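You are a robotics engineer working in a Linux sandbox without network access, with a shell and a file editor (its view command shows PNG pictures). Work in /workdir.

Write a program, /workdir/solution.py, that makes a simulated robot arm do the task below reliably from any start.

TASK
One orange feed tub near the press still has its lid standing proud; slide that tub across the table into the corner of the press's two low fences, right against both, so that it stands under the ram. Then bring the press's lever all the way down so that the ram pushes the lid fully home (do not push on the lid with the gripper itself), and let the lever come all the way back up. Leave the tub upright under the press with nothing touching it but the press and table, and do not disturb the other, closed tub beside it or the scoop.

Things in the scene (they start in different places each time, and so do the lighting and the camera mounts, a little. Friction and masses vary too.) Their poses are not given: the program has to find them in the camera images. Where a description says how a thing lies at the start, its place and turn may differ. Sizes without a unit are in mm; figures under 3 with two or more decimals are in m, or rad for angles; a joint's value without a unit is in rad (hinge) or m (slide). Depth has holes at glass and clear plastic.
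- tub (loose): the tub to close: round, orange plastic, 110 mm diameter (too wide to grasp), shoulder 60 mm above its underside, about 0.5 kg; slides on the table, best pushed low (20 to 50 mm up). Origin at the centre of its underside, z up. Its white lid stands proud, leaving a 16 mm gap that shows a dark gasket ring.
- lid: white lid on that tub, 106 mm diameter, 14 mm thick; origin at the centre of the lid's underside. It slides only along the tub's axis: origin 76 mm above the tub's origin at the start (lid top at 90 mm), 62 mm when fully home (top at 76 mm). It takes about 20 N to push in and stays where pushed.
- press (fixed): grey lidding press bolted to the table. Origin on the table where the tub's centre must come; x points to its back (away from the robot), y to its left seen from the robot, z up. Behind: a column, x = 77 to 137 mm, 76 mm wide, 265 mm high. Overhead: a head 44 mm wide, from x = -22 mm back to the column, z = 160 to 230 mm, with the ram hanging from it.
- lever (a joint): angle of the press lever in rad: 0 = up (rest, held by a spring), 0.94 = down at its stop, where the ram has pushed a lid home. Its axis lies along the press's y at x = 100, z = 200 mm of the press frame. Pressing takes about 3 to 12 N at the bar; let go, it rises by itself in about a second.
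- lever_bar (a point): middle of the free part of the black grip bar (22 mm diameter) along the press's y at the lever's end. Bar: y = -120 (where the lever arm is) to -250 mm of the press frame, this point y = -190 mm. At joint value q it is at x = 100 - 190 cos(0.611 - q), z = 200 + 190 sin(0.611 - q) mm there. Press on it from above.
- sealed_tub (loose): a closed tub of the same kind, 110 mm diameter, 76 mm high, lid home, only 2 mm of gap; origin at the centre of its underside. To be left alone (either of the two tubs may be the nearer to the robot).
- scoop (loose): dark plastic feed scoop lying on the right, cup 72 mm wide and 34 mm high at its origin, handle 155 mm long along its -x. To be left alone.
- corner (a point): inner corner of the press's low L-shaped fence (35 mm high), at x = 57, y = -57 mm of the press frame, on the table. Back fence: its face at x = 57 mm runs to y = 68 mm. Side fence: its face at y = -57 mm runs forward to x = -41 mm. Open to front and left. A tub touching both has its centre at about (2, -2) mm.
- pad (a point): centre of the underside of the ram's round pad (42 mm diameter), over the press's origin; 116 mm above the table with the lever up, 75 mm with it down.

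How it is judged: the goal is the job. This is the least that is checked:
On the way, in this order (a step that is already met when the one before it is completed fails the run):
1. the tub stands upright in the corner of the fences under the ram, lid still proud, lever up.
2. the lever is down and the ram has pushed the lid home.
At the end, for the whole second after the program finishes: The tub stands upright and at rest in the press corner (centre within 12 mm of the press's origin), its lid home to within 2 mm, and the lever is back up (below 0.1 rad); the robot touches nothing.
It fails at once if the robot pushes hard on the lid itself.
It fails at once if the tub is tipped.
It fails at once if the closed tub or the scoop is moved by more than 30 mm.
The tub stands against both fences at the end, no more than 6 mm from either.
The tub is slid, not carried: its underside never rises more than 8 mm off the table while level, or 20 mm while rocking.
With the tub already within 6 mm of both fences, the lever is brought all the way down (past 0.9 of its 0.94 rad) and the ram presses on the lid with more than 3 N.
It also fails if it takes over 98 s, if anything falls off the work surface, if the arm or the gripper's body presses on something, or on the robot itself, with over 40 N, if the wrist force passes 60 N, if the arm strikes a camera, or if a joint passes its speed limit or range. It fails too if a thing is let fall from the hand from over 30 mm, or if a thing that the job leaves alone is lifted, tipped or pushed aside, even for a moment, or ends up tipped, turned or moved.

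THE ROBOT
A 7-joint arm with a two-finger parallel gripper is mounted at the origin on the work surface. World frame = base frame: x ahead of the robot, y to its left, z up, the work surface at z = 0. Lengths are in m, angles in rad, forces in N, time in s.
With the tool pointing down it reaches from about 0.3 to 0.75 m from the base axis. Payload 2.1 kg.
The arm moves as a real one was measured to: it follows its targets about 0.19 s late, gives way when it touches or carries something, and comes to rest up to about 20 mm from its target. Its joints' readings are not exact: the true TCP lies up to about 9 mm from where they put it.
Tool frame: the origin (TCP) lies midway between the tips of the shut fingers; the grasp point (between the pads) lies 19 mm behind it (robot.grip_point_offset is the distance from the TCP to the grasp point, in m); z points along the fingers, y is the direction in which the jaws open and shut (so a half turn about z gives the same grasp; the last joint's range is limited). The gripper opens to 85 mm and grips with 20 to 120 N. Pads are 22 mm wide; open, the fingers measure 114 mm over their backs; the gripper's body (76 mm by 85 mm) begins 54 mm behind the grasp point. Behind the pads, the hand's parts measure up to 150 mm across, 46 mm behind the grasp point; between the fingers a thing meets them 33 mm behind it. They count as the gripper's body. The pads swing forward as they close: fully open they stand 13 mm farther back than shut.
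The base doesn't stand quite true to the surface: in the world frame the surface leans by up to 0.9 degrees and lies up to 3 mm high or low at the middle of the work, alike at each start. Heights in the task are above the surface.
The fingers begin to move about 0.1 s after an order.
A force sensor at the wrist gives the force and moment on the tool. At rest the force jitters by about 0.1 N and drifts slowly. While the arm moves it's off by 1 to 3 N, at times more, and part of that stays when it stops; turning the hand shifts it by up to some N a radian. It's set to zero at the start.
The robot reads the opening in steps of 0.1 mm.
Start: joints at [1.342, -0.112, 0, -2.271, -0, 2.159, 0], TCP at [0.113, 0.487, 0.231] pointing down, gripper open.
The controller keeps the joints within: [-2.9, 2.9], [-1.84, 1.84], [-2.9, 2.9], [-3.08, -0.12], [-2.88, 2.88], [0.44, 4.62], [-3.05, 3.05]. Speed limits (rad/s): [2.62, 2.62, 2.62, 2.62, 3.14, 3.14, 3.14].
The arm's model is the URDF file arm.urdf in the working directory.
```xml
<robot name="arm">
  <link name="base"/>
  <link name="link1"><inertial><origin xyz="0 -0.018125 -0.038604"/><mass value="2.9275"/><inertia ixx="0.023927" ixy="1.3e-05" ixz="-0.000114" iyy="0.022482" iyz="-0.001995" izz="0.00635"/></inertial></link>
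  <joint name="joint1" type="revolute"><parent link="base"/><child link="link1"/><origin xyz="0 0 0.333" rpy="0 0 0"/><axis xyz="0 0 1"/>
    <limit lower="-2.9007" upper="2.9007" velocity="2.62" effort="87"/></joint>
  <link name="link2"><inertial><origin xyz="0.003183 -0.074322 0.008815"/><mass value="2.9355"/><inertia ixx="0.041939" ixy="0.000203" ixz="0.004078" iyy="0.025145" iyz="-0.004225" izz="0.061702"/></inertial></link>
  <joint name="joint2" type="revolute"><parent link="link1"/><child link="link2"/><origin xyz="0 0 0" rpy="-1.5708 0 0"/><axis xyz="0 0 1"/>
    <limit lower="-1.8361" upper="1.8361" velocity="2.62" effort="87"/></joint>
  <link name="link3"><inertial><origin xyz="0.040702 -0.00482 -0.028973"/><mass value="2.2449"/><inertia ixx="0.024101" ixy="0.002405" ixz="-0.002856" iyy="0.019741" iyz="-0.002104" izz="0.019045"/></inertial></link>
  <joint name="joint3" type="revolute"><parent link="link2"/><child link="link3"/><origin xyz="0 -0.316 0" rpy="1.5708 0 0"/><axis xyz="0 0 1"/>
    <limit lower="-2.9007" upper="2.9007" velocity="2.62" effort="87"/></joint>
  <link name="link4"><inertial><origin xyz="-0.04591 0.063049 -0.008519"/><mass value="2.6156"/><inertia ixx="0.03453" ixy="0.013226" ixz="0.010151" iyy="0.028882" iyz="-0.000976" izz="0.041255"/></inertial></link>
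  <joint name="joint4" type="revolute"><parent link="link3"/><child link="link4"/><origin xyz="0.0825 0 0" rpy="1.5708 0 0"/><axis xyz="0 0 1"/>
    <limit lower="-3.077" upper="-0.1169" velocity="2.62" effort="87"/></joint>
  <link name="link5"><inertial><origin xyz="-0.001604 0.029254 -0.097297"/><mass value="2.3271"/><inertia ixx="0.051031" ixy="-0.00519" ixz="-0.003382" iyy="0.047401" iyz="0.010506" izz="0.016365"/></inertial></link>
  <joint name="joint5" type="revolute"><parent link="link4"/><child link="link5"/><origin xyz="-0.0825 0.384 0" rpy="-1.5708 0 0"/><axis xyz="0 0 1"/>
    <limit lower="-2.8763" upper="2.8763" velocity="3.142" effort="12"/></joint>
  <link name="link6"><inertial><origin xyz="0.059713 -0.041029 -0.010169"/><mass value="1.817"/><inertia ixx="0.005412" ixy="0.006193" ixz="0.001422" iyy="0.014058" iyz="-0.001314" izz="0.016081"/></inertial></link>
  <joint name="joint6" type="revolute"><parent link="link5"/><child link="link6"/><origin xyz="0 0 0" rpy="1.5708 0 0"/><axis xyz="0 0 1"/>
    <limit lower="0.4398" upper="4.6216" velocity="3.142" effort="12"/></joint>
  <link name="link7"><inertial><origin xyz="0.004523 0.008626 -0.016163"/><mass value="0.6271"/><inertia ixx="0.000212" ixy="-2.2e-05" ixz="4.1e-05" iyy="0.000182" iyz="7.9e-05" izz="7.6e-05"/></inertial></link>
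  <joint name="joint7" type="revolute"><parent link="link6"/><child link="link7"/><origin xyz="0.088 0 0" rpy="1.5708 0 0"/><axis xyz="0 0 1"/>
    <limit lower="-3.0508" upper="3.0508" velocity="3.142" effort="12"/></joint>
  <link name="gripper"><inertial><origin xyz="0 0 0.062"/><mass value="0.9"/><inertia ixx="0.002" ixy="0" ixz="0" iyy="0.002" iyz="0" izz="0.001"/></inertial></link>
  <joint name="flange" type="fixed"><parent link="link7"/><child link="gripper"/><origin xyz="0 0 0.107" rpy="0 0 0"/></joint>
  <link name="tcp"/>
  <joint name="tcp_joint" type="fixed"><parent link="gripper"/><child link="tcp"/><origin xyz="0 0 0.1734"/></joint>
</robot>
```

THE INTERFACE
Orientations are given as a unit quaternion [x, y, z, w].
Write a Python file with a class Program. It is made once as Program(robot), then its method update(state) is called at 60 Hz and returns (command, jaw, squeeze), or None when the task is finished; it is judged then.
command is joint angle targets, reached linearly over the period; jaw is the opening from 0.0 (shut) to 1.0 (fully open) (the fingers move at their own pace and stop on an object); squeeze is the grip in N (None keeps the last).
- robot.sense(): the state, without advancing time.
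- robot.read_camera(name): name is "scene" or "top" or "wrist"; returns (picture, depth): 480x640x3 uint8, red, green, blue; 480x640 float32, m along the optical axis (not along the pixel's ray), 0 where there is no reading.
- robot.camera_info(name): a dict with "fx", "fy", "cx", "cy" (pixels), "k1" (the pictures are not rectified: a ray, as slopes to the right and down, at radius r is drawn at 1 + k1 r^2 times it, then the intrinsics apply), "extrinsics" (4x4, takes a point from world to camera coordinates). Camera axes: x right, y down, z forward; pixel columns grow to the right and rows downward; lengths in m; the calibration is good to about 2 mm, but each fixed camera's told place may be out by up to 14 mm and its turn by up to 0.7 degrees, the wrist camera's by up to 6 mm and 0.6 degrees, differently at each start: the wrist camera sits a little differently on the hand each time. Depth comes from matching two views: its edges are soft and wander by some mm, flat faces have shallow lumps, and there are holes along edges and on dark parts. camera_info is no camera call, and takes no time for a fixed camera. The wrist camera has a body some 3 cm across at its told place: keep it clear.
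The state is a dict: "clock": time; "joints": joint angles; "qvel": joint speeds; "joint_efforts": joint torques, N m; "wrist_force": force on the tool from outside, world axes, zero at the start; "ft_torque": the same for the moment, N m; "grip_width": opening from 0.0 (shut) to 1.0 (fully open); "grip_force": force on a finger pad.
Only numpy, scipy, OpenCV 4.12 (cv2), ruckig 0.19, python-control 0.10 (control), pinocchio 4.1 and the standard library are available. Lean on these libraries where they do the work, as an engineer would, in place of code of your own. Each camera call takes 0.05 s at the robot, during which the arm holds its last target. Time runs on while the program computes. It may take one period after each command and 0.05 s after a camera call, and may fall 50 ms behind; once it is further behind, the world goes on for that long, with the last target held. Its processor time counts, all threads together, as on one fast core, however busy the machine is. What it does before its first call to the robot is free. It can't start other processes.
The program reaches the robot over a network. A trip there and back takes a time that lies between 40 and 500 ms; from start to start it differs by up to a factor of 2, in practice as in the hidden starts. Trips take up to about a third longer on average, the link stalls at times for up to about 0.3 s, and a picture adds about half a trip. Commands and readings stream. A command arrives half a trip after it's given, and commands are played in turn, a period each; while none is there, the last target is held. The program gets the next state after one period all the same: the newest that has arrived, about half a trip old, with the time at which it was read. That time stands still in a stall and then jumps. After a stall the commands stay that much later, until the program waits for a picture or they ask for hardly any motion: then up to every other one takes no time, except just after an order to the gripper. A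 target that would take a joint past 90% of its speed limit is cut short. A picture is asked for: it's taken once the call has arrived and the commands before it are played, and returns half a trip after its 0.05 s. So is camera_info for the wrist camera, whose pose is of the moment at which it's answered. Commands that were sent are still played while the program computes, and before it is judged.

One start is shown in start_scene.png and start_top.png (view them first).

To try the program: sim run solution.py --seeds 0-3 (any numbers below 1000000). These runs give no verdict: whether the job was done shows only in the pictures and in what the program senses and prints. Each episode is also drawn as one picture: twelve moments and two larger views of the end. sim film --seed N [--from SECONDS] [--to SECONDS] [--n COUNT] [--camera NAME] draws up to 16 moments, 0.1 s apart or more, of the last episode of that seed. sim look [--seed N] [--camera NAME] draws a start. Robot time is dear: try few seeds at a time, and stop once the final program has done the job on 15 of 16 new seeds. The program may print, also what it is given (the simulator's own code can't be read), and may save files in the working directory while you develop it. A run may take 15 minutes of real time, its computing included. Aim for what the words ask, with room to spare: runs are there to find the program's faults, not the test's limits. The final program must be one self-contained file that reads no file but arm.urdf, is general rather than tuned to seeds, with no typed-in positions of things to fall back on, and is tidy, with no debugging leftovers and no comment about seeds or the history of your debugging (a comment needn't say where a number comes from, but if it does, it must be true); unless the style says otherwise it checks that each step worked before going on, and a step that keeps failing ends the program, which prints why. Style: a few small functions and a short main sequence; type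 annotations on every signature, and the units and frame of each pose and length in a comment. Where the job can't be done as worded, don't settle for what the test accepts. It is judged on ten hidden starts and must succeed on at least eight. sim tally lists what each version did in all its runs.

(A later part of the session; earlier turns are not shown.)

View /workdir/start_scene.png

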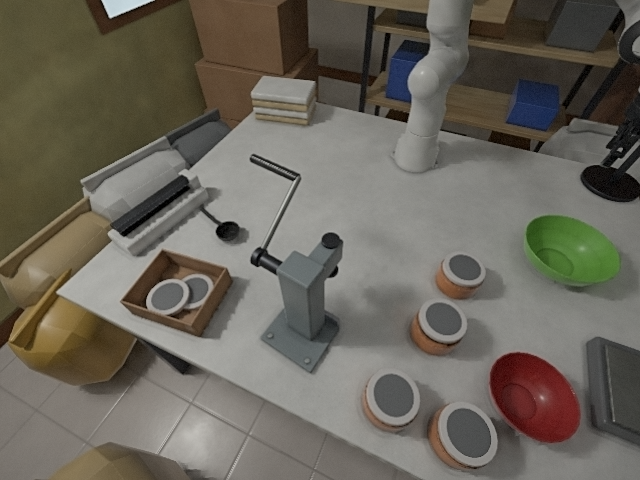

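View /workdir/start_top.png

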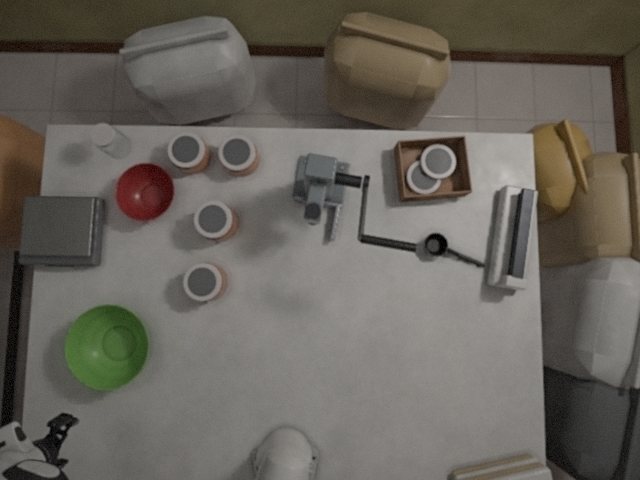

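```bash
cd /workdir; cat > solution.py <<'E'
"""Slide the open feed tub into the lidding press and press its lid home with the lever.

Lengths are in m, angles in rad, forces in N, times in s. Frames:
  table  x and y of the robot's base, z = height above the work surface
  press  origin on the table under the ram, x to its back, y to its left, z up
  tool   origin at the TCP, z along the fingers, y along the jaws' travel
A hand pose is (x, y, z, yaw, tilt, roll) of the TCP in the table frame: with all angles 0 the
fingers point down and tool x lies along x; tilt swings the fingertips forward, roll to the left.
A press pose is (x, y, yaw) in the table frame. A route row is (x, y, heading): the tub's centre
and the yaw of the hand behind it, in the table frame.
"""
from collections import deque
from collections.abc import Callable, Generator
from typing import Any, NamedTuple

import cv2
import numpy as np
import pinocchio as pin
from scipy import ndimage, optimize, signal, sparse
from scipy.spatial.transform import Rotation

Array = np.ndarray
Steps = Generator[None, None, Any]  # a motion: yields once per control period
RATE = 60

# Tubs: radius, and heights of the lid's top above the table.
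TUB_RADIUS, LID_PROUD, LID_HOME = 0.055, 0.090, 0.076

# Press frame: boxes as (low corner, high corner).
PRESS_LOW = np.array([[[0.057, -0.069, 0.0], [0.069, 0.068, 0.035]],       # back fence
                      [[-0.041, -0.069, 0.0], [0.069, -0.057, 0.035]],     # side fence
                      [[0.069, -0.070, 0.0], [0.195, 0.070, 0.012]],       # foot
                      [[0.077, -0.038, 0.0], [0.137, 0.038, 0.265]]])      # column
PRESS_HIGH = np.array([[[-0.022, -0.022, 0.160], [0.077, 0.022, 0.230]],   # head
                       [[0.082, -0.120, 0.182], [0.118, -0.038, 0.218]],   # lever's hub
                       [[-0.066, -0.250, 0.299], [-0.046, -0.120, 0.319]]])  # bar, lever up
PRESS_BOUNDS = np.array([[[-0.070, -0.130, 0.190], [0.110, -0.110, 0.320]],  # round the lever's arm
                         [[-0.072, -0.085, 0.0], [-0.041, -0.060, 0.035]]])  # round the fence's lead-in
SEAT = np.array([0.002, -0.002])           # press frame: centre of a tub touching both fences
ENTRY = np.array([-0.022, 0.022])          # press frame: where the last, diagonal push begins
INTO_CORNER = -np.pi / 4                   # press frame: heading of that push
PIVOT = np.array([0.100, -0.190, 0.200])   # press frame: lever axis, abreast of the bar's middle
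LEVER_LENGTH, LEVER_RISE, LEVER_STOP = 0.190, 0.611, 0.94

# Pushing: the two fingertips, part open and leaning away from the lid, cradle the tub.
PUSH_JAW, PUSH_TILT = 0.7, 0.32
PUSH_HEIGHT, HOVER_HEIGHT = 0.032, 0.125   # TCP above the table
CRADLE = 0.055                             # from the TCP to the cradled tub's centre, level
STANDOFF = 0.012                           # gap left behind the tub when lowering or lifting
# Tool frame: spheres (x, y, z, radius) that cover the hand at PUSH_JAW, its camera and the wrist.
HAND = np.array([[x, side * y, z, r] for side in (-1, 1) for x, y, z, r in
                 [(-0.004, 0.037, -0.013, 0.009), (-0.004, 0.037, -0.036, 0.009),
                  (-0.004, 0.053, -0.062, 0.012), (-0.004, 0.055, -0.095, 0.013),
                  (-0.015, 0.020, -0.095, 0.024)]]
                + [[-0.083, -0.016, -0.141, 0.030], [0, 0, -0.200, 0.050], [0, 0, -0.280, 0.070]])

# Table frame: maps are grids of CELL-sized squares over the arm's working area.
CELL, MAP_CORNER, MAP_SHAPE = 0.004, np.array([0.15, -0.50]), (200, 275)
MAP_XY = MAP_CORNER + CELL * np.stack(np.indices(MAP_SHAPE), -1)


class Failure(Exception):
    """A step that could not be made to work."""


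class View(NamedTuple):
    points: Array   # (n, 3), table frame
    orange: Array   # (n,), which of them have the tubs' colour
    plane: Array    # the surface in the base frame: z = plane @ (x, y, 1)


# ---------------------------------------------------------------- geometry

def unit(angle: float | Array) -> Array:
    return np.stack([np.cos(angle), np.sin(angle)], -1)


def wrap(angle: float | Array) -> Array:
    return (angle + np.pi) % (2 * np.pi) - np.pi


def from_press(press: Array, points: Array) -> Array:
    """Press-frame points, (x, y) or (x, y, z), in the table frame."""
    n = points.shape[-1]
    return points @ pin.rpy.rpyToMatrix(0, 0, press[2])[:n, :n].T + np.r_[press[:2], 0][:n]


def to_press(press: Array, points: Array) -> Array:
    """Table-frame points, (x, y) or (x, y, z), in the press frame."""
    n = points.shape[-1]
    return (points - np.r_[press[:2], 0][:n]) @ pin.rpy.rpyToMatrix(0, 0, press[2])[:n, :n]


def box_distance(points: Array, boxes: Array) -> Array:
    """Signed distance from each point to the nearest box, both in the same frame."""
    out = np.abs(points[..., None, :] - boxes.mean(1)) - (boxes[:, 1] - boxes[:, 0]) / 2
    return (np.linalg.norm(np.maximum(out, 0), axis=-1) + np.minimum(out.max(-1), 0)).min(-1)


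def hand_rotation(yaw: float, tilt: float, roll: float) -> Array:
    """Matrix that takes tool axes to table axes."""
    return pin.rpy.rpyToMatrix(np.pi + roll, -tilt, yaw)


def push_pose(row: Array, gap: float = 0.0, height: float = PUSH_HEIGHT) -> Array:
    """Hand pose for a route row, with the fingers `gap` short of the tub."""
    return np.r_[row[:2] - (CRADLE + gap) * unit(row[2]), height, row[2], PUSH_TILT, 0]


# ---------------------------------------------------------------- seeing

def read_points(robot: Any, camera: str) -> tuple[Array, Array, Array]:
    """A camera's points (base frame) without smeared edges, their colours, and its pose (base frame)."""
    picture, depth = robot.read_camera(camera)
    info = robot.camera_info(camera)
    depth = cv2.medianBlur(depth, 3)
    step = cv2.morphologyEx(depth, cv2.MORPH_GRADIENT, np.ones((3, 3)))
    rows, cols = np.nonzero(step < 6 * depth / info["fx"])
    matrix = np.array([[info["fx"], 0, info["cx"]], [0, info["fy"], info["cy"]], [0, 0, 1]])
    rays = cv2.undistortPoints(np.c_[cols, rows].astype(float), matrix, np.r_[info["k1"], 0, 0, 0])
    local = np.c_[rays[:, 0], np.ones(len(rows))] * depth[rows, cols, None]
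    pose = np.linalg.inv(info["extrinsics"])
    return local @ pose[:3, :3].T + pose[:3, 3], cv2.cvtColor(picture, cv2.COLOR_RGB2HSV)[rows, cols], pose


def level(points: Array, hsv: Array) -> View:
    """Fit the table to base-frame points and stand them upright on it."""
    inside = np.all((points[:, :2] > MAP_XY[0, 0]) & (points[:, :2] < MAP_XY[-1, -1]), axis=1)
    points, hsv = points[inside], hsv[inside]
    sample, plane = points[::10], np.zeros(3)
    design = np.c_[sample[:, :2], np.ones(len(sample))]
    for band in (0.03, 0.015, 0.008, 0.004, 0.003):
        near = np.abs(design @ plane - sample[:, 2]) < band
        if near.sum() < 200:
            raise Failure("the table is not in view")
        plane = np.linalg.lstsq(design[near], sample[near, 2], rcond=None)[0]
    height = points[:, 2] - points[:, :2] @ plane[:2] - plane[2]
    orange = (hsv[:, 0] >= 5) & (hsv[:, 0] <= 22) & (hsv[:, 1] > 90)
    return View(np.c_[points[:, :2] + height[:, None] * plane[:2], height], orange, plane)


def mount_error(points: Array) -> Array:
    """Tool-frame shift that puts the fingers at PUSH_JAW, seen as tool-frame points, where they are."""
    x, y, z = points.T
    face = (np.abs(x + 0.010) < 0.010) & (np.abs(z + 0.027) < 0.010)
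    fingers = [points[face & (np.abs(y - middle) < 0.018)] for middle in (-0.036, 0.036)]
    if min(map(len, fingers)) < 50:
        raise Failure("the wrist camera does not see the fingers")
    near_x = np.mean([np.percentile(f[:, 0], 15) for f in fingers])
    middle_y = np.mean([np.percentile(f[:, 1], [10, 90]) for f in fingers])
    return np.array([-0.011 - near_x, -middle_y, 0.0])


def height_map(points: Array) -> Array:
    """Highest table-frame point in each map cell; NaN where there is none."""
    cells = np.round((points[:, :2] - MAP_CORNER) / CELL).astype(int)
    inside = np.all((cells >= 0) & (cells < MAP_SHAPE), axis=1)
    heights = np.full(MAP_SHAPE, np.nan)
    np.fmax.at(heights, tuple(cells[inside].T), points[inside, 2])
    return heights


def find_tubs(view: View) -> list[Array]:
    """(x, y, height of the lid's top) of every tub seen from above, table frame."""
    heights = height_map(view.points)
    lidlike = (heights > LID_HOME - 0.008) & (heights < LID_PROUD + 0.010)
    disc = cv2.getStructuringElement(cv2.MORPH_ELLIPSE, (23, 23)).astype(float)
    labels, count = ndimage.label(cv2.filter2D(lidlike.astype(float), -1, disc / disc.sum()) > 0.8)
    tubs = []
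    for label in range(1, count + 1):
        centre = MAP_XY[labels == label].mean(0)
        distance = np.linalg.norm(view.points[:, :2] - centre, axis=1)
        top = np.median(view.points[distance < 0.035, 2])
        lid = view.points[(distance < TUB_RADIUS + 0.010) & (np.abs(view.points[:, 2] - top) < 0.005)]
        outline = cv2.convexHull(lid[:, :2].astype(np.float32) * 1000)
        moments = cv2.moments(outline)
        if 45 < np.sqrt(moments["m00"] / np.pi) < 60:
            tubs.append(np.r_[np.array([moments["m10"], moments["m01"]]) / moments["m00"] / 1000, top])
    return tubs


def proud_tub(tubs: list[Array]) -> Array:
    """The tub, as given by find_tubs, whose lid stands proud."""
    tallest = max(tubs, key=lambda tub: tub[2], default=np.zeros(3))
    if tallest[2] < (LID_PROUD + LID_HOME) / 2:
        raise Failure("no tub with a proud lid is in view")
    return tallest


def fit_tub(view: View, guess: Array) -> Array:
    """(x, y, height of the lid's top) of the tub near `guess`, from its wall; table frame."""
    centre, z = guess[:2], view.points[:, 2]
    wall = view.points[view.orange & (z > 0.012) & (z < 0.050), :2]
    for band in (0.030, 0.008):
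        near = wall[np.abs(np.linalg.norm(wall - centre, axis=1) - TUB_RADIUS) < band]
        if len(near) < 150:
            raise Failure("the tub is not where it should be")
        centre = optimize.least_squares(lambda c: np.linalg.norm(near - c, axis=1) - TUB_RADIUS,
                                        centre, loss="cauchy", f_scale=band / 5).x
    lid = z[(np.linalg.norm(view.points[:, :2] - centre, axis=1) < 0.042) & (z > 0.06) & (z < 0.105)]
    return np.r_[centre, np.median(lid) if len(lid) else np.nan]


def fit_press(view: View, guess: Array, lowest: float) -> Array:
    """Press pose that best lays its boxes on the points higher than `lowest`."""
    boxes, press = np.r_[PRESS_LOW, PRESS_HIGH], guess
    points = view.points[view.points[:, 2] > lowest]
    points = points[np.linalg.norm(points[:, :2] - guess[:2], axis=1) < 0.3]
    points = points[::len(points) // 2500 + 1]
    for band in (0.04, 0.015, 0.006):
        near = points[np.abs(box_distance(to_press(press, points), boxes)) < band]
        if len(near) < 200:
            raise Failure("the press is not in view")
        press = optimize.least_squares(lambda p: box_distance(to_press(p, near), boxes), press,
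                                       loss="cauchy", f_scale=band / 4, x_scale=[1, 1, 8], max_nfev=15).x
    return press


def find_press(view: View) -> Array:
    """Press pose from an overhead view, starting from the flat top of its column."""
    column = PRESS_LOW[-1]
    flat = (np.abs(height_map(view.points) - column[1, 2]) < 0.010).astype(float)
    flat = ndimage.uniform_filter(flat, 15)
    top = MAP_XY[np.unravel_index(flat.argmax(), MAP_SHAPE)]
    return fit_press(view, np.r_[top - column.mean(0)[:2], 0], lowest=0.17)


def obstacle_maps(near: View, far: Array, tub: Array, others: list[Array], press: Array) -> tuple[Array, Array]:
    """Height maps of what the tub and what the hand must avoid. `far` points fill the gaps in `near`."""
    heights = height_map(near.points[near.points[:, 2] < 0.2])
    heights = np.nan_to_num(np.where(np.isnan(heights), height_map(far[far[:, 2] < 0.2]), heights))
    local = to_press(press, MAP_XY)
    boxes = np.r_[PRESS_LOW, PRESS_HIGH, PRESS_BOUNDS]
    heights[box_distance(local, boxes[..., :2]) < 0.035] = 0
    for known in [tub, *others]:
        heights[np.linalg.norm(MAP_XY - known[:2], axis=-1) < TUB_RADIUS + 0.013] = 0
    low = ndimage.median_filter(heights, 3)
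    for other in others:
        low[np.linalg.norm(MAP_XY - other[:2], axis=-1) < TUB_RADIUS] = other[2]
    high = low.copy()
    for box in boxes:
        under = box_distance(local, box[None, :, :2]) < 0
        for grid in (low, high) if box[0, 2] == 0 else (high,):
            grid[under] = np.maximum(grid[under], box[1, 2])
    return low, high


# ---------------------------------------------------------------- planning

def distance_maps(heights: Array, levels: Array) -> list[Array]:
    """For each height in `levels`, a map of the distance from there to the nearest obstacle."""
    floors = np.r_[np.arange(0.015, 0.1, 0.006), np.arange(0.1, 0.33, 0.02)]
    beside = np.array([cv2.distanceTransform((heights < floor).astype(np.uint8), cv2.DIST_L2, 0) * CELL
                       for floor in floors]).clip(max=1)
    return [np.hypot(beside, np.maximum(z - floors - 0.003, 0)[:, None, None]).min(0) for z in levels]


def sample(grid: Array, xy: Array) -> Array:
    """A map's values at table-frame points; 0 outside it."""
    return ndimage.map_coordinates(grid, np.moveaxis((xy - MAP_CORNER) / CELL, -1, 0), order=1)


def clearances(maps: tuple[Array, Array], xy: Array, headings: Array) -> tuple[Array, Array]:
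    """Free room while pushing and while lowering the hand, for tub centres `xy` (table frame) by heading."""
    spheres = HAND[:, :3] @ hand_rotation(0, PUSH_TILT, 0).T + [-CRADLE, 0, PUSH_HEIGHT]
    distances = distance_maps(maps[1], spheres[:, 2])
    ahead, left = unit(headings), unit(headings + np.pi / 2)
    xy = xy[..., None, :]
    pushing, lowering = (
        np.min([sample(distance, xy + (x - gap) * ahead + y * left) - radius
                for distance, (x, y, _), radius in zip(distances, spheres, HAND[:, 3])], axis=0)
        for gap in (0, STANDOFF))
    pushing = np.minimum(pushing, sample(distance_maps(maps[0], np.zeros(1))[0], xy) - TUB_RADIUS)
    wrist = xy + spheres[-1, 0] * ahead
    reach = np.linalg.norm(wrist, axis=-1)
    twist = wrap(headings - np.arctan2(wrist[..., 1], wrist[..., 0]))
    reachable = (reach > 0.26) & (reach < 0.775) & (np.abs(twist) < 2.7)
    return pushing * reachable, np.minimum(pushing, lowering) * reachable


def push_graph(pushing: Array, lowering: Array, headings: Array, step: float) -> sparse.csr_array:
    """Costs of the moves between nodes (x, y, heading); one more layer stands for the lifted hand."""
    nodes = np.arange(pushing[..., 0].size * (len(headings) + 1)).reshape(*pushing.shape[:2], -1)
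    pushing, lowering = (np.where(room > 0.003, 1 + (0.025 / room.clip(0.003)) ** 3, np.inf)
                         for room in (pushing, lowering))
    down, lifted = nodes[..., :-1], np.broadcast_to(nodes[..., -1:], pushing.shape)
    edges = [(lifted, down, 0.5 + 0.03 * lowering), (down, lifted, 0.03 * lowering)]
    for turn in (-1, 1):
        edges.append((down, np.roll(down, turn, 2), 0.006 * (pushing + np.roll(pushing, turn, 2))))
    for i, j in [(i, j) for i in range(-2, 3) for j in range(-2, 3) if np.gcd(i, j) == 1]:
        slant = np.abs(wrap(np.arctan2(j, i) - headings))
        here = np.s_[2:-2, 2:-2, slant < 0.35]
        cost = (pushing + np.roll(pushing, (-i, -j), (0, 1))) / 2 * step * np.hypot(i, j) * (1 + 4 * slant ** 2)
        edges.append((down[here], np.roll(down, (-i, -j), (0, 1))[here], cost[here]))
    source, target, cost = (np.concatenate([part.ravel() for part in parts]) for parts in zip(*edges))
    free = np.isfinite(cost)
    return sparse.csr_array((cost[free], (source[free], target[free])), shape=(nodes.size, nodes.size))


def plan_push(maps: tuple[Array, Array], tub: Array, press: Array) -> tuple[Array, bool]:
    """Route up to where the hand must next be lifted, and whether it ends at the press's entry."""
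    entry = np.r_[from_press(press, ENTRY), press[2] + INTO_CORNER]
    if np.linalg.norm(to_press(press, tub[:2]) - SEAT) < np.linalg.norm(ENTRY - SEAT):
        return np.array([[*tub[:2], entry[2]]]), True
    step, headings = 0.01, entry[2] + np.arange(24) * np.pi / 12
    low, high = np.minimum(tub[:2], entry[:2]) - [0.22, 0.08], np.maximum(tub[:2], entry[:2]) + [0.08, 0.14]
    start = np.round((tub[:2] - low) / step).astype(int)
    xy = tub[:2] + step * (np.stack(np.indices(np.round((high - low) / step).astype(int)), -1) - start)
    shape = (*xy.shape[:2], len(headings) + 1)
    first = np.ravel_multi_index((*start, len(headings)), shape)
    path = [np.ravel_multi_index((*np.round((entry[:2] - xy[0, 0]) / step).astype(int), 0), shape)]
    graph = push_graph(*clearances(maps, xy, headings), headings, step)
    cost, previous = sparse.csgraph.dijkstra(graph, indices=first, return_predecessors=True)
    if np.isinf(cost[path[0]]):
        raise Failure("there is no free way to slide the tub to the press")
    while previous[path[0]] != first:
        path.insert(0, previous[path[0]])
    i, j, k = np.unravel_index(path, shape)
    n = np.r_[k, len(headings)].argmax() if len(headings) in k else len(k)
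    route = np.c_[xy[i[:n], j[:n]], headings[k[:n]]]
    bearing = np.arctan2(route[:, 1], route[:, 0])
    route[:, 2] = bearing + wrap(route[:, 2] - bearing)
    return route, n == len(k)


# ---------------------------------------------------------------- moving

class Arm:
    """Hand-pose control of the compliant arm, and its wrist camera."""

    def __init__(self, robot: Any, model: pin.Model) -> None:
        self.robot, self.model, self.data = robot, model, model.createData()
        self.frame = model.getFrameId("tcp")
        self.state = robot.sense()
        self.joints = np.array(self.state["joints"])
        self.jaw, self.squeeze = PUSH_JAW, 60.0
        self.plane = np.zeros(3)    # the surface in the base frame: z = plane @ (x, y, 1)
        self.mount = np.zeros(3)    # tool frame: correction to the wrist camera's told place
        self.trim = np.zeros(3)     # table frame: added to the target against friction and sag
        self.forces = deque([np.zeros(3)], maxlen=8)
        start = self.tool(self.joints)
        self.pose = np.r_[start.translation, pin.rpy.matrixToRpy(start.rotation)[2], 0, 0]
        self.trail = deque([self.pose[:3]], maxlen=40)  # table frame: the latest target positions

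    def tool(self, joints: Array) -> pin.SE3:
        """Tool pose in the base frame."""
        pin.framesForwardKinematics(self.model, self.data, joints)
        return self.data.oMf[self.frame].copy()

    def lift(self, position: Array) -> Array:
        """What takes a table-frame position to the base frame when added to it."""
        return np.array([0, 0, self.plane @ [*position[:2], 1]])

    def position(self) -> Array:
        """Measured TCP, table frame."""
        base = self.tool(self.state["joints"]).translation
        return base - self.lift(base)

    def force(self) -> Array:
        """Smoothed force on the tool, table axes."""
        return np.mean(self.forces, axis=0)

    def aim(self, pose: Array, trim: bool) -> None:
        """Set this period's joint targets. The arm lags, so its error is taken from the recent trail."""
        self.pose = pose
        self.trail.append(pose[:3])
        if trim:
            errors = np.array(self.trail) - self.position()
            error = errors[np.linalg.norm(errors, axis=1).argmin()]
            self.trim = np.clip(self.trim + 1.4 * error / RATE, -0.025, 0.025)
        now = self.tool(self.joints)
        twist = np.r_[pose[:3] + self.lift(pose) + self.trim - now.translation,
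                      pin.log3(hand_rotation(*pose[3:]) @ now.rotation.T)]
        jacobian = pin.computeFrameJacobian(self.model, self.data, self.joints, self.frame,
                                            pin.LOCAL_WORLD_ALIGNED)
        inverse = jacobian.T @ np.linalg.inv(jacobian @ jacobian.T + 2e-4 * np.eye(6))
        posture = -0.02 * self.joints * (np.arange(7) == 2)  # keeps the elbow up
        change = inverse @ (twist - jacobian @ posture) + posture
        change /= max(1, np.max(np.abs(change) * RATE / (0.6 * self.model.velocityLimit)))
        self.joints = np.clip(self.joints + change, self.model.lowerPositionLimit + 0.05,
                              self.model.upperPositionLimit - 0.05)

    def move(self, poses: list[Array], speed: float, limit: float = 25.0, trim: bool = True) -> Steps:
        """Pass smoothly through hand poses; stop and return False if the force changes by `limit`."""
        poses = np.array([self.pose, *poses])
        spans = np.diff(poses, axis=0)
        times = np.maximum(np.linalg.norm(spans[:, :3], axis=1) / speed,
                           np.abs(spans[:, 3:]).max(1) / min(1.1, 9 * speed))
        times = np.r_[0, np.cumsum(times + 1e-6)] * RATE
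        window = signal.windows.hann(RATE // 2 + 1)
        ticks = np.arange(1 - len(window), times[-1] + len(window))
        path = np.array([np.convolve(np.interp(ticks, times, axis), window / window.sum(), "valid")
                         for axis in poses.T]).T
        before = self.force()
        for pose in path:
            if np.linalg.norm(self.force() - before) > limit:
                return False
            self.aim(pose, trim)
            yield
        return True

    def travel(self, poses: list[Array], speed: float = 0.28) -> Steps:
        """A move through free space."""
        if not (yield from self.move(poses, speed)):
            raise Failure("the hand met something on its way")

    def hold(self, duration: float, trim: bool = False) -> Steps:
        for _ in range(round(duration * RATE)):
            self.aim(self.pose, trim)
            yield

    def rest(self) -> Steps:
        """Hold the target until the arm has caught up and stands still."""
        yield from self.hold(0.4)
        for _ in range(20):
            if np.abs(self.state["qvel"]).max() < 0.012:
                break
            yield from self.hold(0.1)

    def look(self, calibrate: bool = False) -> Steps:
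        """The wrist camera's View, without the hand; optionally place the camera by the fingers first."""
        yield from self.rest()
        points, hsv, _ = read_points(self.robot, "wrist")
        tool = self.tool(self.robot.sense()["joints"])
        local = (points - tool.translation) @ tool.rotation
        if calibrate:
            self.mount = mount_error(local)
        scene = (local[:, 2] > 0.008) | (np.abs(local[:, 0]) > 0.05)
        return level(points[scene] + tool.rotation @ self.mount, hsv[scene])


# ---------------------------------------------------------------- the job

def look_at_press(arm: Arm, press: Array, calibrate: bool = False) -> Steps:
    """Look under the ram from in front of the press; return the View and the refitted press pose."""
    yield from arm.travel([np.r_[from_press(press, np.array([-0.18, 0.03, 0.24])), press[2], 0.42, 0]])
    view = yield from arm.look(calibrate)
    return view, fit_press(view, press, lowest=0.015)


def survey(arm: Arm) -> Steps:
    """Return the open tub's (x, y, lid height), the press pose and the obstacle maps, table frame."""
    overview = level(*read_points(arm.robot, "top")[:2])
    rough_tubs = find_tubs(overview)
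    rough = proud_tub(rough_tubs)
    _, press = yield from look_at_press(arm, find_press(overview), calibrate=True)
    yield from arm.travel([np.r_[rough[0] - 0.02, rough[1], 0.34, 0, 0.05, 0]])
    view = yield from arm.look()
    arm.plane = view.plane
    tubs = find_tubs(view)
    tub = proud_tub(tubs)
    shift = np.r_[tub[:2] - rough[:2], 0]
    if np.linalg.norm(shift) > 0.05:
        raise Failure("the cameras disagree about which tub is open")
    tubs += [t + shift for t in rough_tubs if all(np.linalg.norm(t + shift - seen) > 0.05 for seen in tubs)]
    return tub, press, obstacle_maps(view, overview.points + shift, tub, [t for t in tubs if t is not tub], press)


def seat(arm: Arm, press: Array) -> Steps:
    """Lean the cradled tub into the corner; return the route row where it stopped."""
    heading = press[2] + INTO_CORNER
    corner = np.r_[from_press(press, SEAT), heading]
    yield from arm.move([push_pose(corner)], 0.04, limit=15)
    for depth, aside in [(0.020, 0), (0.020, 0.008), (0.020, -0.008), (0.020, 0)]:
        beyond = corner + np.r_[depth * unit(heading) + aside * unit(heading + np.pi / 2), 0]
        yield from arm.move([push_pose(beyond)], 0.04, limit=20, trim=False)
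    yield from arm.rest()
    return corner


def push(arm: Arm, route: Array, press: Array, final: bool) -> Steps:
    """Lower the hand behind the tub, slide it along the route and lift; return about where it is (table frame)."""
    yield from arm.travel([push_pose(route[0], STANDOFF, HOVER_HEIGHT)])
    yield from arm.hold(0.5, trim=True)
    seen = fit_tub((yield from arm.look()), route[0])
    route = route + np.outer(np.linspace(1, 0, len(route)), np.r_[seen[:2] - route[0, :2], 0])
    yield from arm.travel([push_pose(route[0], STANDOFF, HOVER_HEIGHT - 0.015)], 0.05)
    yield from arm.hold(0.4, trim=True)
    end = route[0]
    if (yield from arm.move([push_pose(route[0], STANDOFF)], 0.04, limit=6)):
        free = yield from arm.move([push_pose(row) for row in route], 0.055, limit=14)
        if free and final:
            end = yield from seat(arm, press)
        else:
            yield from arm.rest()
            end = np.r_[arm.position()[:2] + CRADLE * unit(arm.pose[3]), arm.pose[3]]
    gap = 0.04 if final else STANDOFF
    yield from arm.travel([push_pose(end, gap, arm.pose[2])], 0.06)
    yield from arm.travel([push_pose(end, gap, HOVER_HEIGHT + 0.02)], 0.12)
    return end[:2]


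def fence_gaps(press: Array, tub: Array) -> Array:
    """Gaps from a tub (table frame) to the back and side fences."""
    return (SEAT - to_press(press, tub[:2])) * [1, -1]


def slide_to_corner(arm: Arm, tub: Array, press: Array, maps: tuple[Array, Array]) -> Steps:
    """Push until the tub is seen against both fences; return the press pose as last seen."""
    for _ in range(4):
        route, final = plan_push(maps, tub, press)
        guess = yield from push(arm, route, press, final)
        if np.linalg.norm(guess - press[:2]) > 0.05:
            tub = fit_tub((yield from arm.look()), guess)
            continue
        view, press = yield from look_at_press(arm, press)
        tub = fit_tub(view, guess)
        gaps = fence_gaps(press, tub)
        print(f"tub {gaps[0] * 1e3:.1f} mm from the back fence, {gaps[1] * 1e3:.1f} mm from the side fence")
        if gaps.max() < 0.004:
            return press
    raise Failure("the tub could not be brought against both fences")


def bar_pose(press: Array, angle: float, grip_offset: float, above: float = 0.0) -> Array:
    """Hand pose that holds the bar between the pads at a lever angle, turning with the lever."""
    rise = LEVER_RISE - angle
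    bar = from_press(press, PIVOT + LEVER_LENGTH * np.array([-np.cos(rise), 0, np.sin(rise)]))
    angles = press[2] - np.pi / 2, 0.0, min(angle, LEVER_STOP)
    return np.r_[bar + (grip_offset - above) * hand_rotation(*angles)[:, 2], angles]


def lever_angle(arm: Arm, press: Array) -> float:
    """Lever angle that the measured grasp point stands for."""
    grasp = arm.position() - arm.robot.grip_point_offset * arm.tool(arm.state["joints"]).rotation[:, 2]
    x, _, z = to_press(press, grasp) - PIVOT
    return LEVER_RISE - np.arctan2(z, -x)


def work_lever(arm: Arm, press: Array) -> Steps:
    """Take the bar, bring it to its stop, guide it back up and let go; return whether it got there."""
    def at(angle: float, above: float = 0.0) -> Array:
        return bar_pose(press, angle, arm.robot.grip_point_offset, above)

    def arc(start: float, end: float) -> list[Array]:
        return [at(angle) for angle in np.linspace(start, end, 20)]

    clear = at(0, 0.06)
    aside = np.r_[from_press(press, np.array([-0.17, -0.04])), clear[2:]]
    yield from arm.travel([aside, clear])
    yield from arm.hold(0.4, trim=True)
    down = False
    if (yield from arm.move([at(0)], 0.07, limit=8)):
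        yield from arm.hold(0.4, trim=True)
        free = arm.force()
        arm.jaw = 0.0
        yield from arm.hold(1.2)
        if 0.015 < arm.state["grip_width"] * 0.085 < 0.030:
            start, target = lever_angle(arm, press), LEVER_STOP + 0.08
            yield from arm.move(arc(0, target), 0.07, limit=32, trim=False)
            for _ in range(8):
                yield from arm.rest()
                turned, load = lever_angle(arm, press) - start, (arm.force() - free)[2]
                down = turned > 0.88 and load > 20
                if down or load > 32:
                    break
                target += 0.04
                yield from arm.move([at(target)], 0.07, trim=False)
            print(f"lever turned {turned:.2f} rad under {load:.0f} N")
            yield from arm.move(arc(target, 0.03), 0.09, limit=55, trim=False)
            yield from arm.rest()
        arm.jaw = PUSH_JAW
        yield from arm.hold(0.8)
    yield from arm.travel([clear], 0.12)
    yield from arm.travel([aside])
    return down


def close_tub(arm: Arm) -> Steps:
    """The main sequence."""
    tub, press, maps = yield from survey(arm)
    press = yield from slide_to_corner(arm, tub, press, maps)
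    for _ in range(2):
        down = yield from work_lever(arm, press)
        view, press = yield from look_at_press(arm, press)
        tub = fit_tub(view, press)
        print(f"lid's top at {tub[2] * 1e3:.1f} mm")
        if down and tub[2] < LID_HOME + 0.003:
            return
    raise Failure("the lever did not bring the lid home")


class Program:
    def __init__(self, robot: Any) -> None:
        self.arm = Arm(robot, pin.buildModelFromUrdf("arm.urdf"))
        self.steps = close_tub(self.arm)

    def update(self, state: dict[str, Any]) -> tuple[Array, float, float] | None:
        self.arm.state = state
        self.arm.forces.append(state["wrist_force"])
        try:
            next(self.steps)
        except StopIteration:
            print("done")
            return None
        except Failure as failure:
            print(f"stopped: {failure}")
            return None
        return self.arm.joints, self.arm.jaw, self.arm.squeeze
E
cat > off.py <<'E'
import pickle,glob,time,sys,numpy as np
import solution as S
import matplotlib; matplotlib.use('Agg'); import matplotlib.pyplot as plt
class R:
    def __init__(s,p,i): s.p,s.i=p,i
    def read_camera(s,n): return s.p
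    def camera_info(s,n): return s.i
def view(p,i): return S.level(*S.read_points(R(p,i),'x')[:2])
def draw(ax,maps,tub,press):
    ax.imshow(maps[1][::-1,::-1],vmin=0,vmax=.12,cmap='Greys',extent=[S.MAP_XY[0,-1,1]+.002,S.MAP_XY[0,0,1]-.002,S.MAP_XY[0,0,0]-.002,S.MAP_XY[-1,0,0]+.002])
    ax.add_patch(plt.Circle(tub[1::-1],.055,fill=False,color='r')); out=''
    try:
      for leg in range(4):
        t=time.process_time(); route,final=S.plan_push(maps,tub,press); t=time.process_time()-t
        pu,lo=S.clearances(maps,route[:,:2],route[:,2]); pu=np.diag(pu); lo=np.diag(lo)
        ax.plot(route[:,1],route[:,0],'r.-'); u=S.unit(route[:,2]); ax.quiver(route[:,1],route[:,0],-u[:,1],u[:,0],pivot='tip',color='b',scale=12,width=.002)
        sp=S.HAND[:,:3]@S.hand_rotation(route[0,2],S.PUSH_TILT,0).T+S.push_pose(route[0],S.STANDOFF)[:3]
        for p,r in zip(sp[:10],S.HAND[:,3]): ax.add_patch(plt.Circle(p[1::-1],r,fill=False,color='g'))
        out+=f' [t{t:.2f} low {lo[0]*1e3:.0f} push {pu.min()*1e3:.0f} h0 {np.degrees(route[0,2]):.0f}]'
        tub=route[-1]
        if final: break
    except S.Failure as e: out+=str(e)
    ax.set_xlim(.55,-.3);ax.set_ylim(.25,.9); return out
if __name__=='__main__':
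  f,a=plt.subplots(4,5,figsize=(22,14))
  for fn,ax in zip(sorted(glob.glob('data/s0*')),a.flat):
    d=pickle.load(open(fn,'rb')); t=time.process_time()
    v=view(*d['top']); tubs=S.find_tubs(v); tub=S.proud_tub(tubs); press=S.find_press(v);t=time.process_time()-t
    maps=S.obstacle_maps(v,v.points,tub,[x for x in tubs if x is not tub],press)
    print(fn,f'{t:.2f}',np.round([x[2]*1e3 for x in tubs]),press.round(3),draw(ax,maps,tub,press)); ax.set_title(fn)
  plt.tight_layout();plt.savefig('m.png',dpi=90)
E
OMP_NUM_THREADS=1 OPENBLAS_NUM_THREADS=1 python3 off.py
```

View /workdir/m.png

```text
Traceback (most recent call last):
  File "/workdir/off.py", line 28, in <module>
    v=view(*d['top']); tubs=S.find_tubs(v); tub=S.proud_tub(tubs); press=S.find_press(v);t=time.process_time()-t
                                                ~~~~~~~~~~~^^^^^^
  File "/workdir/solution.py", line 186, in proud_tub
    raise Failure("no tub with a proud lid is in view")
solution.Failure: no tub with a proud lid is in view
```

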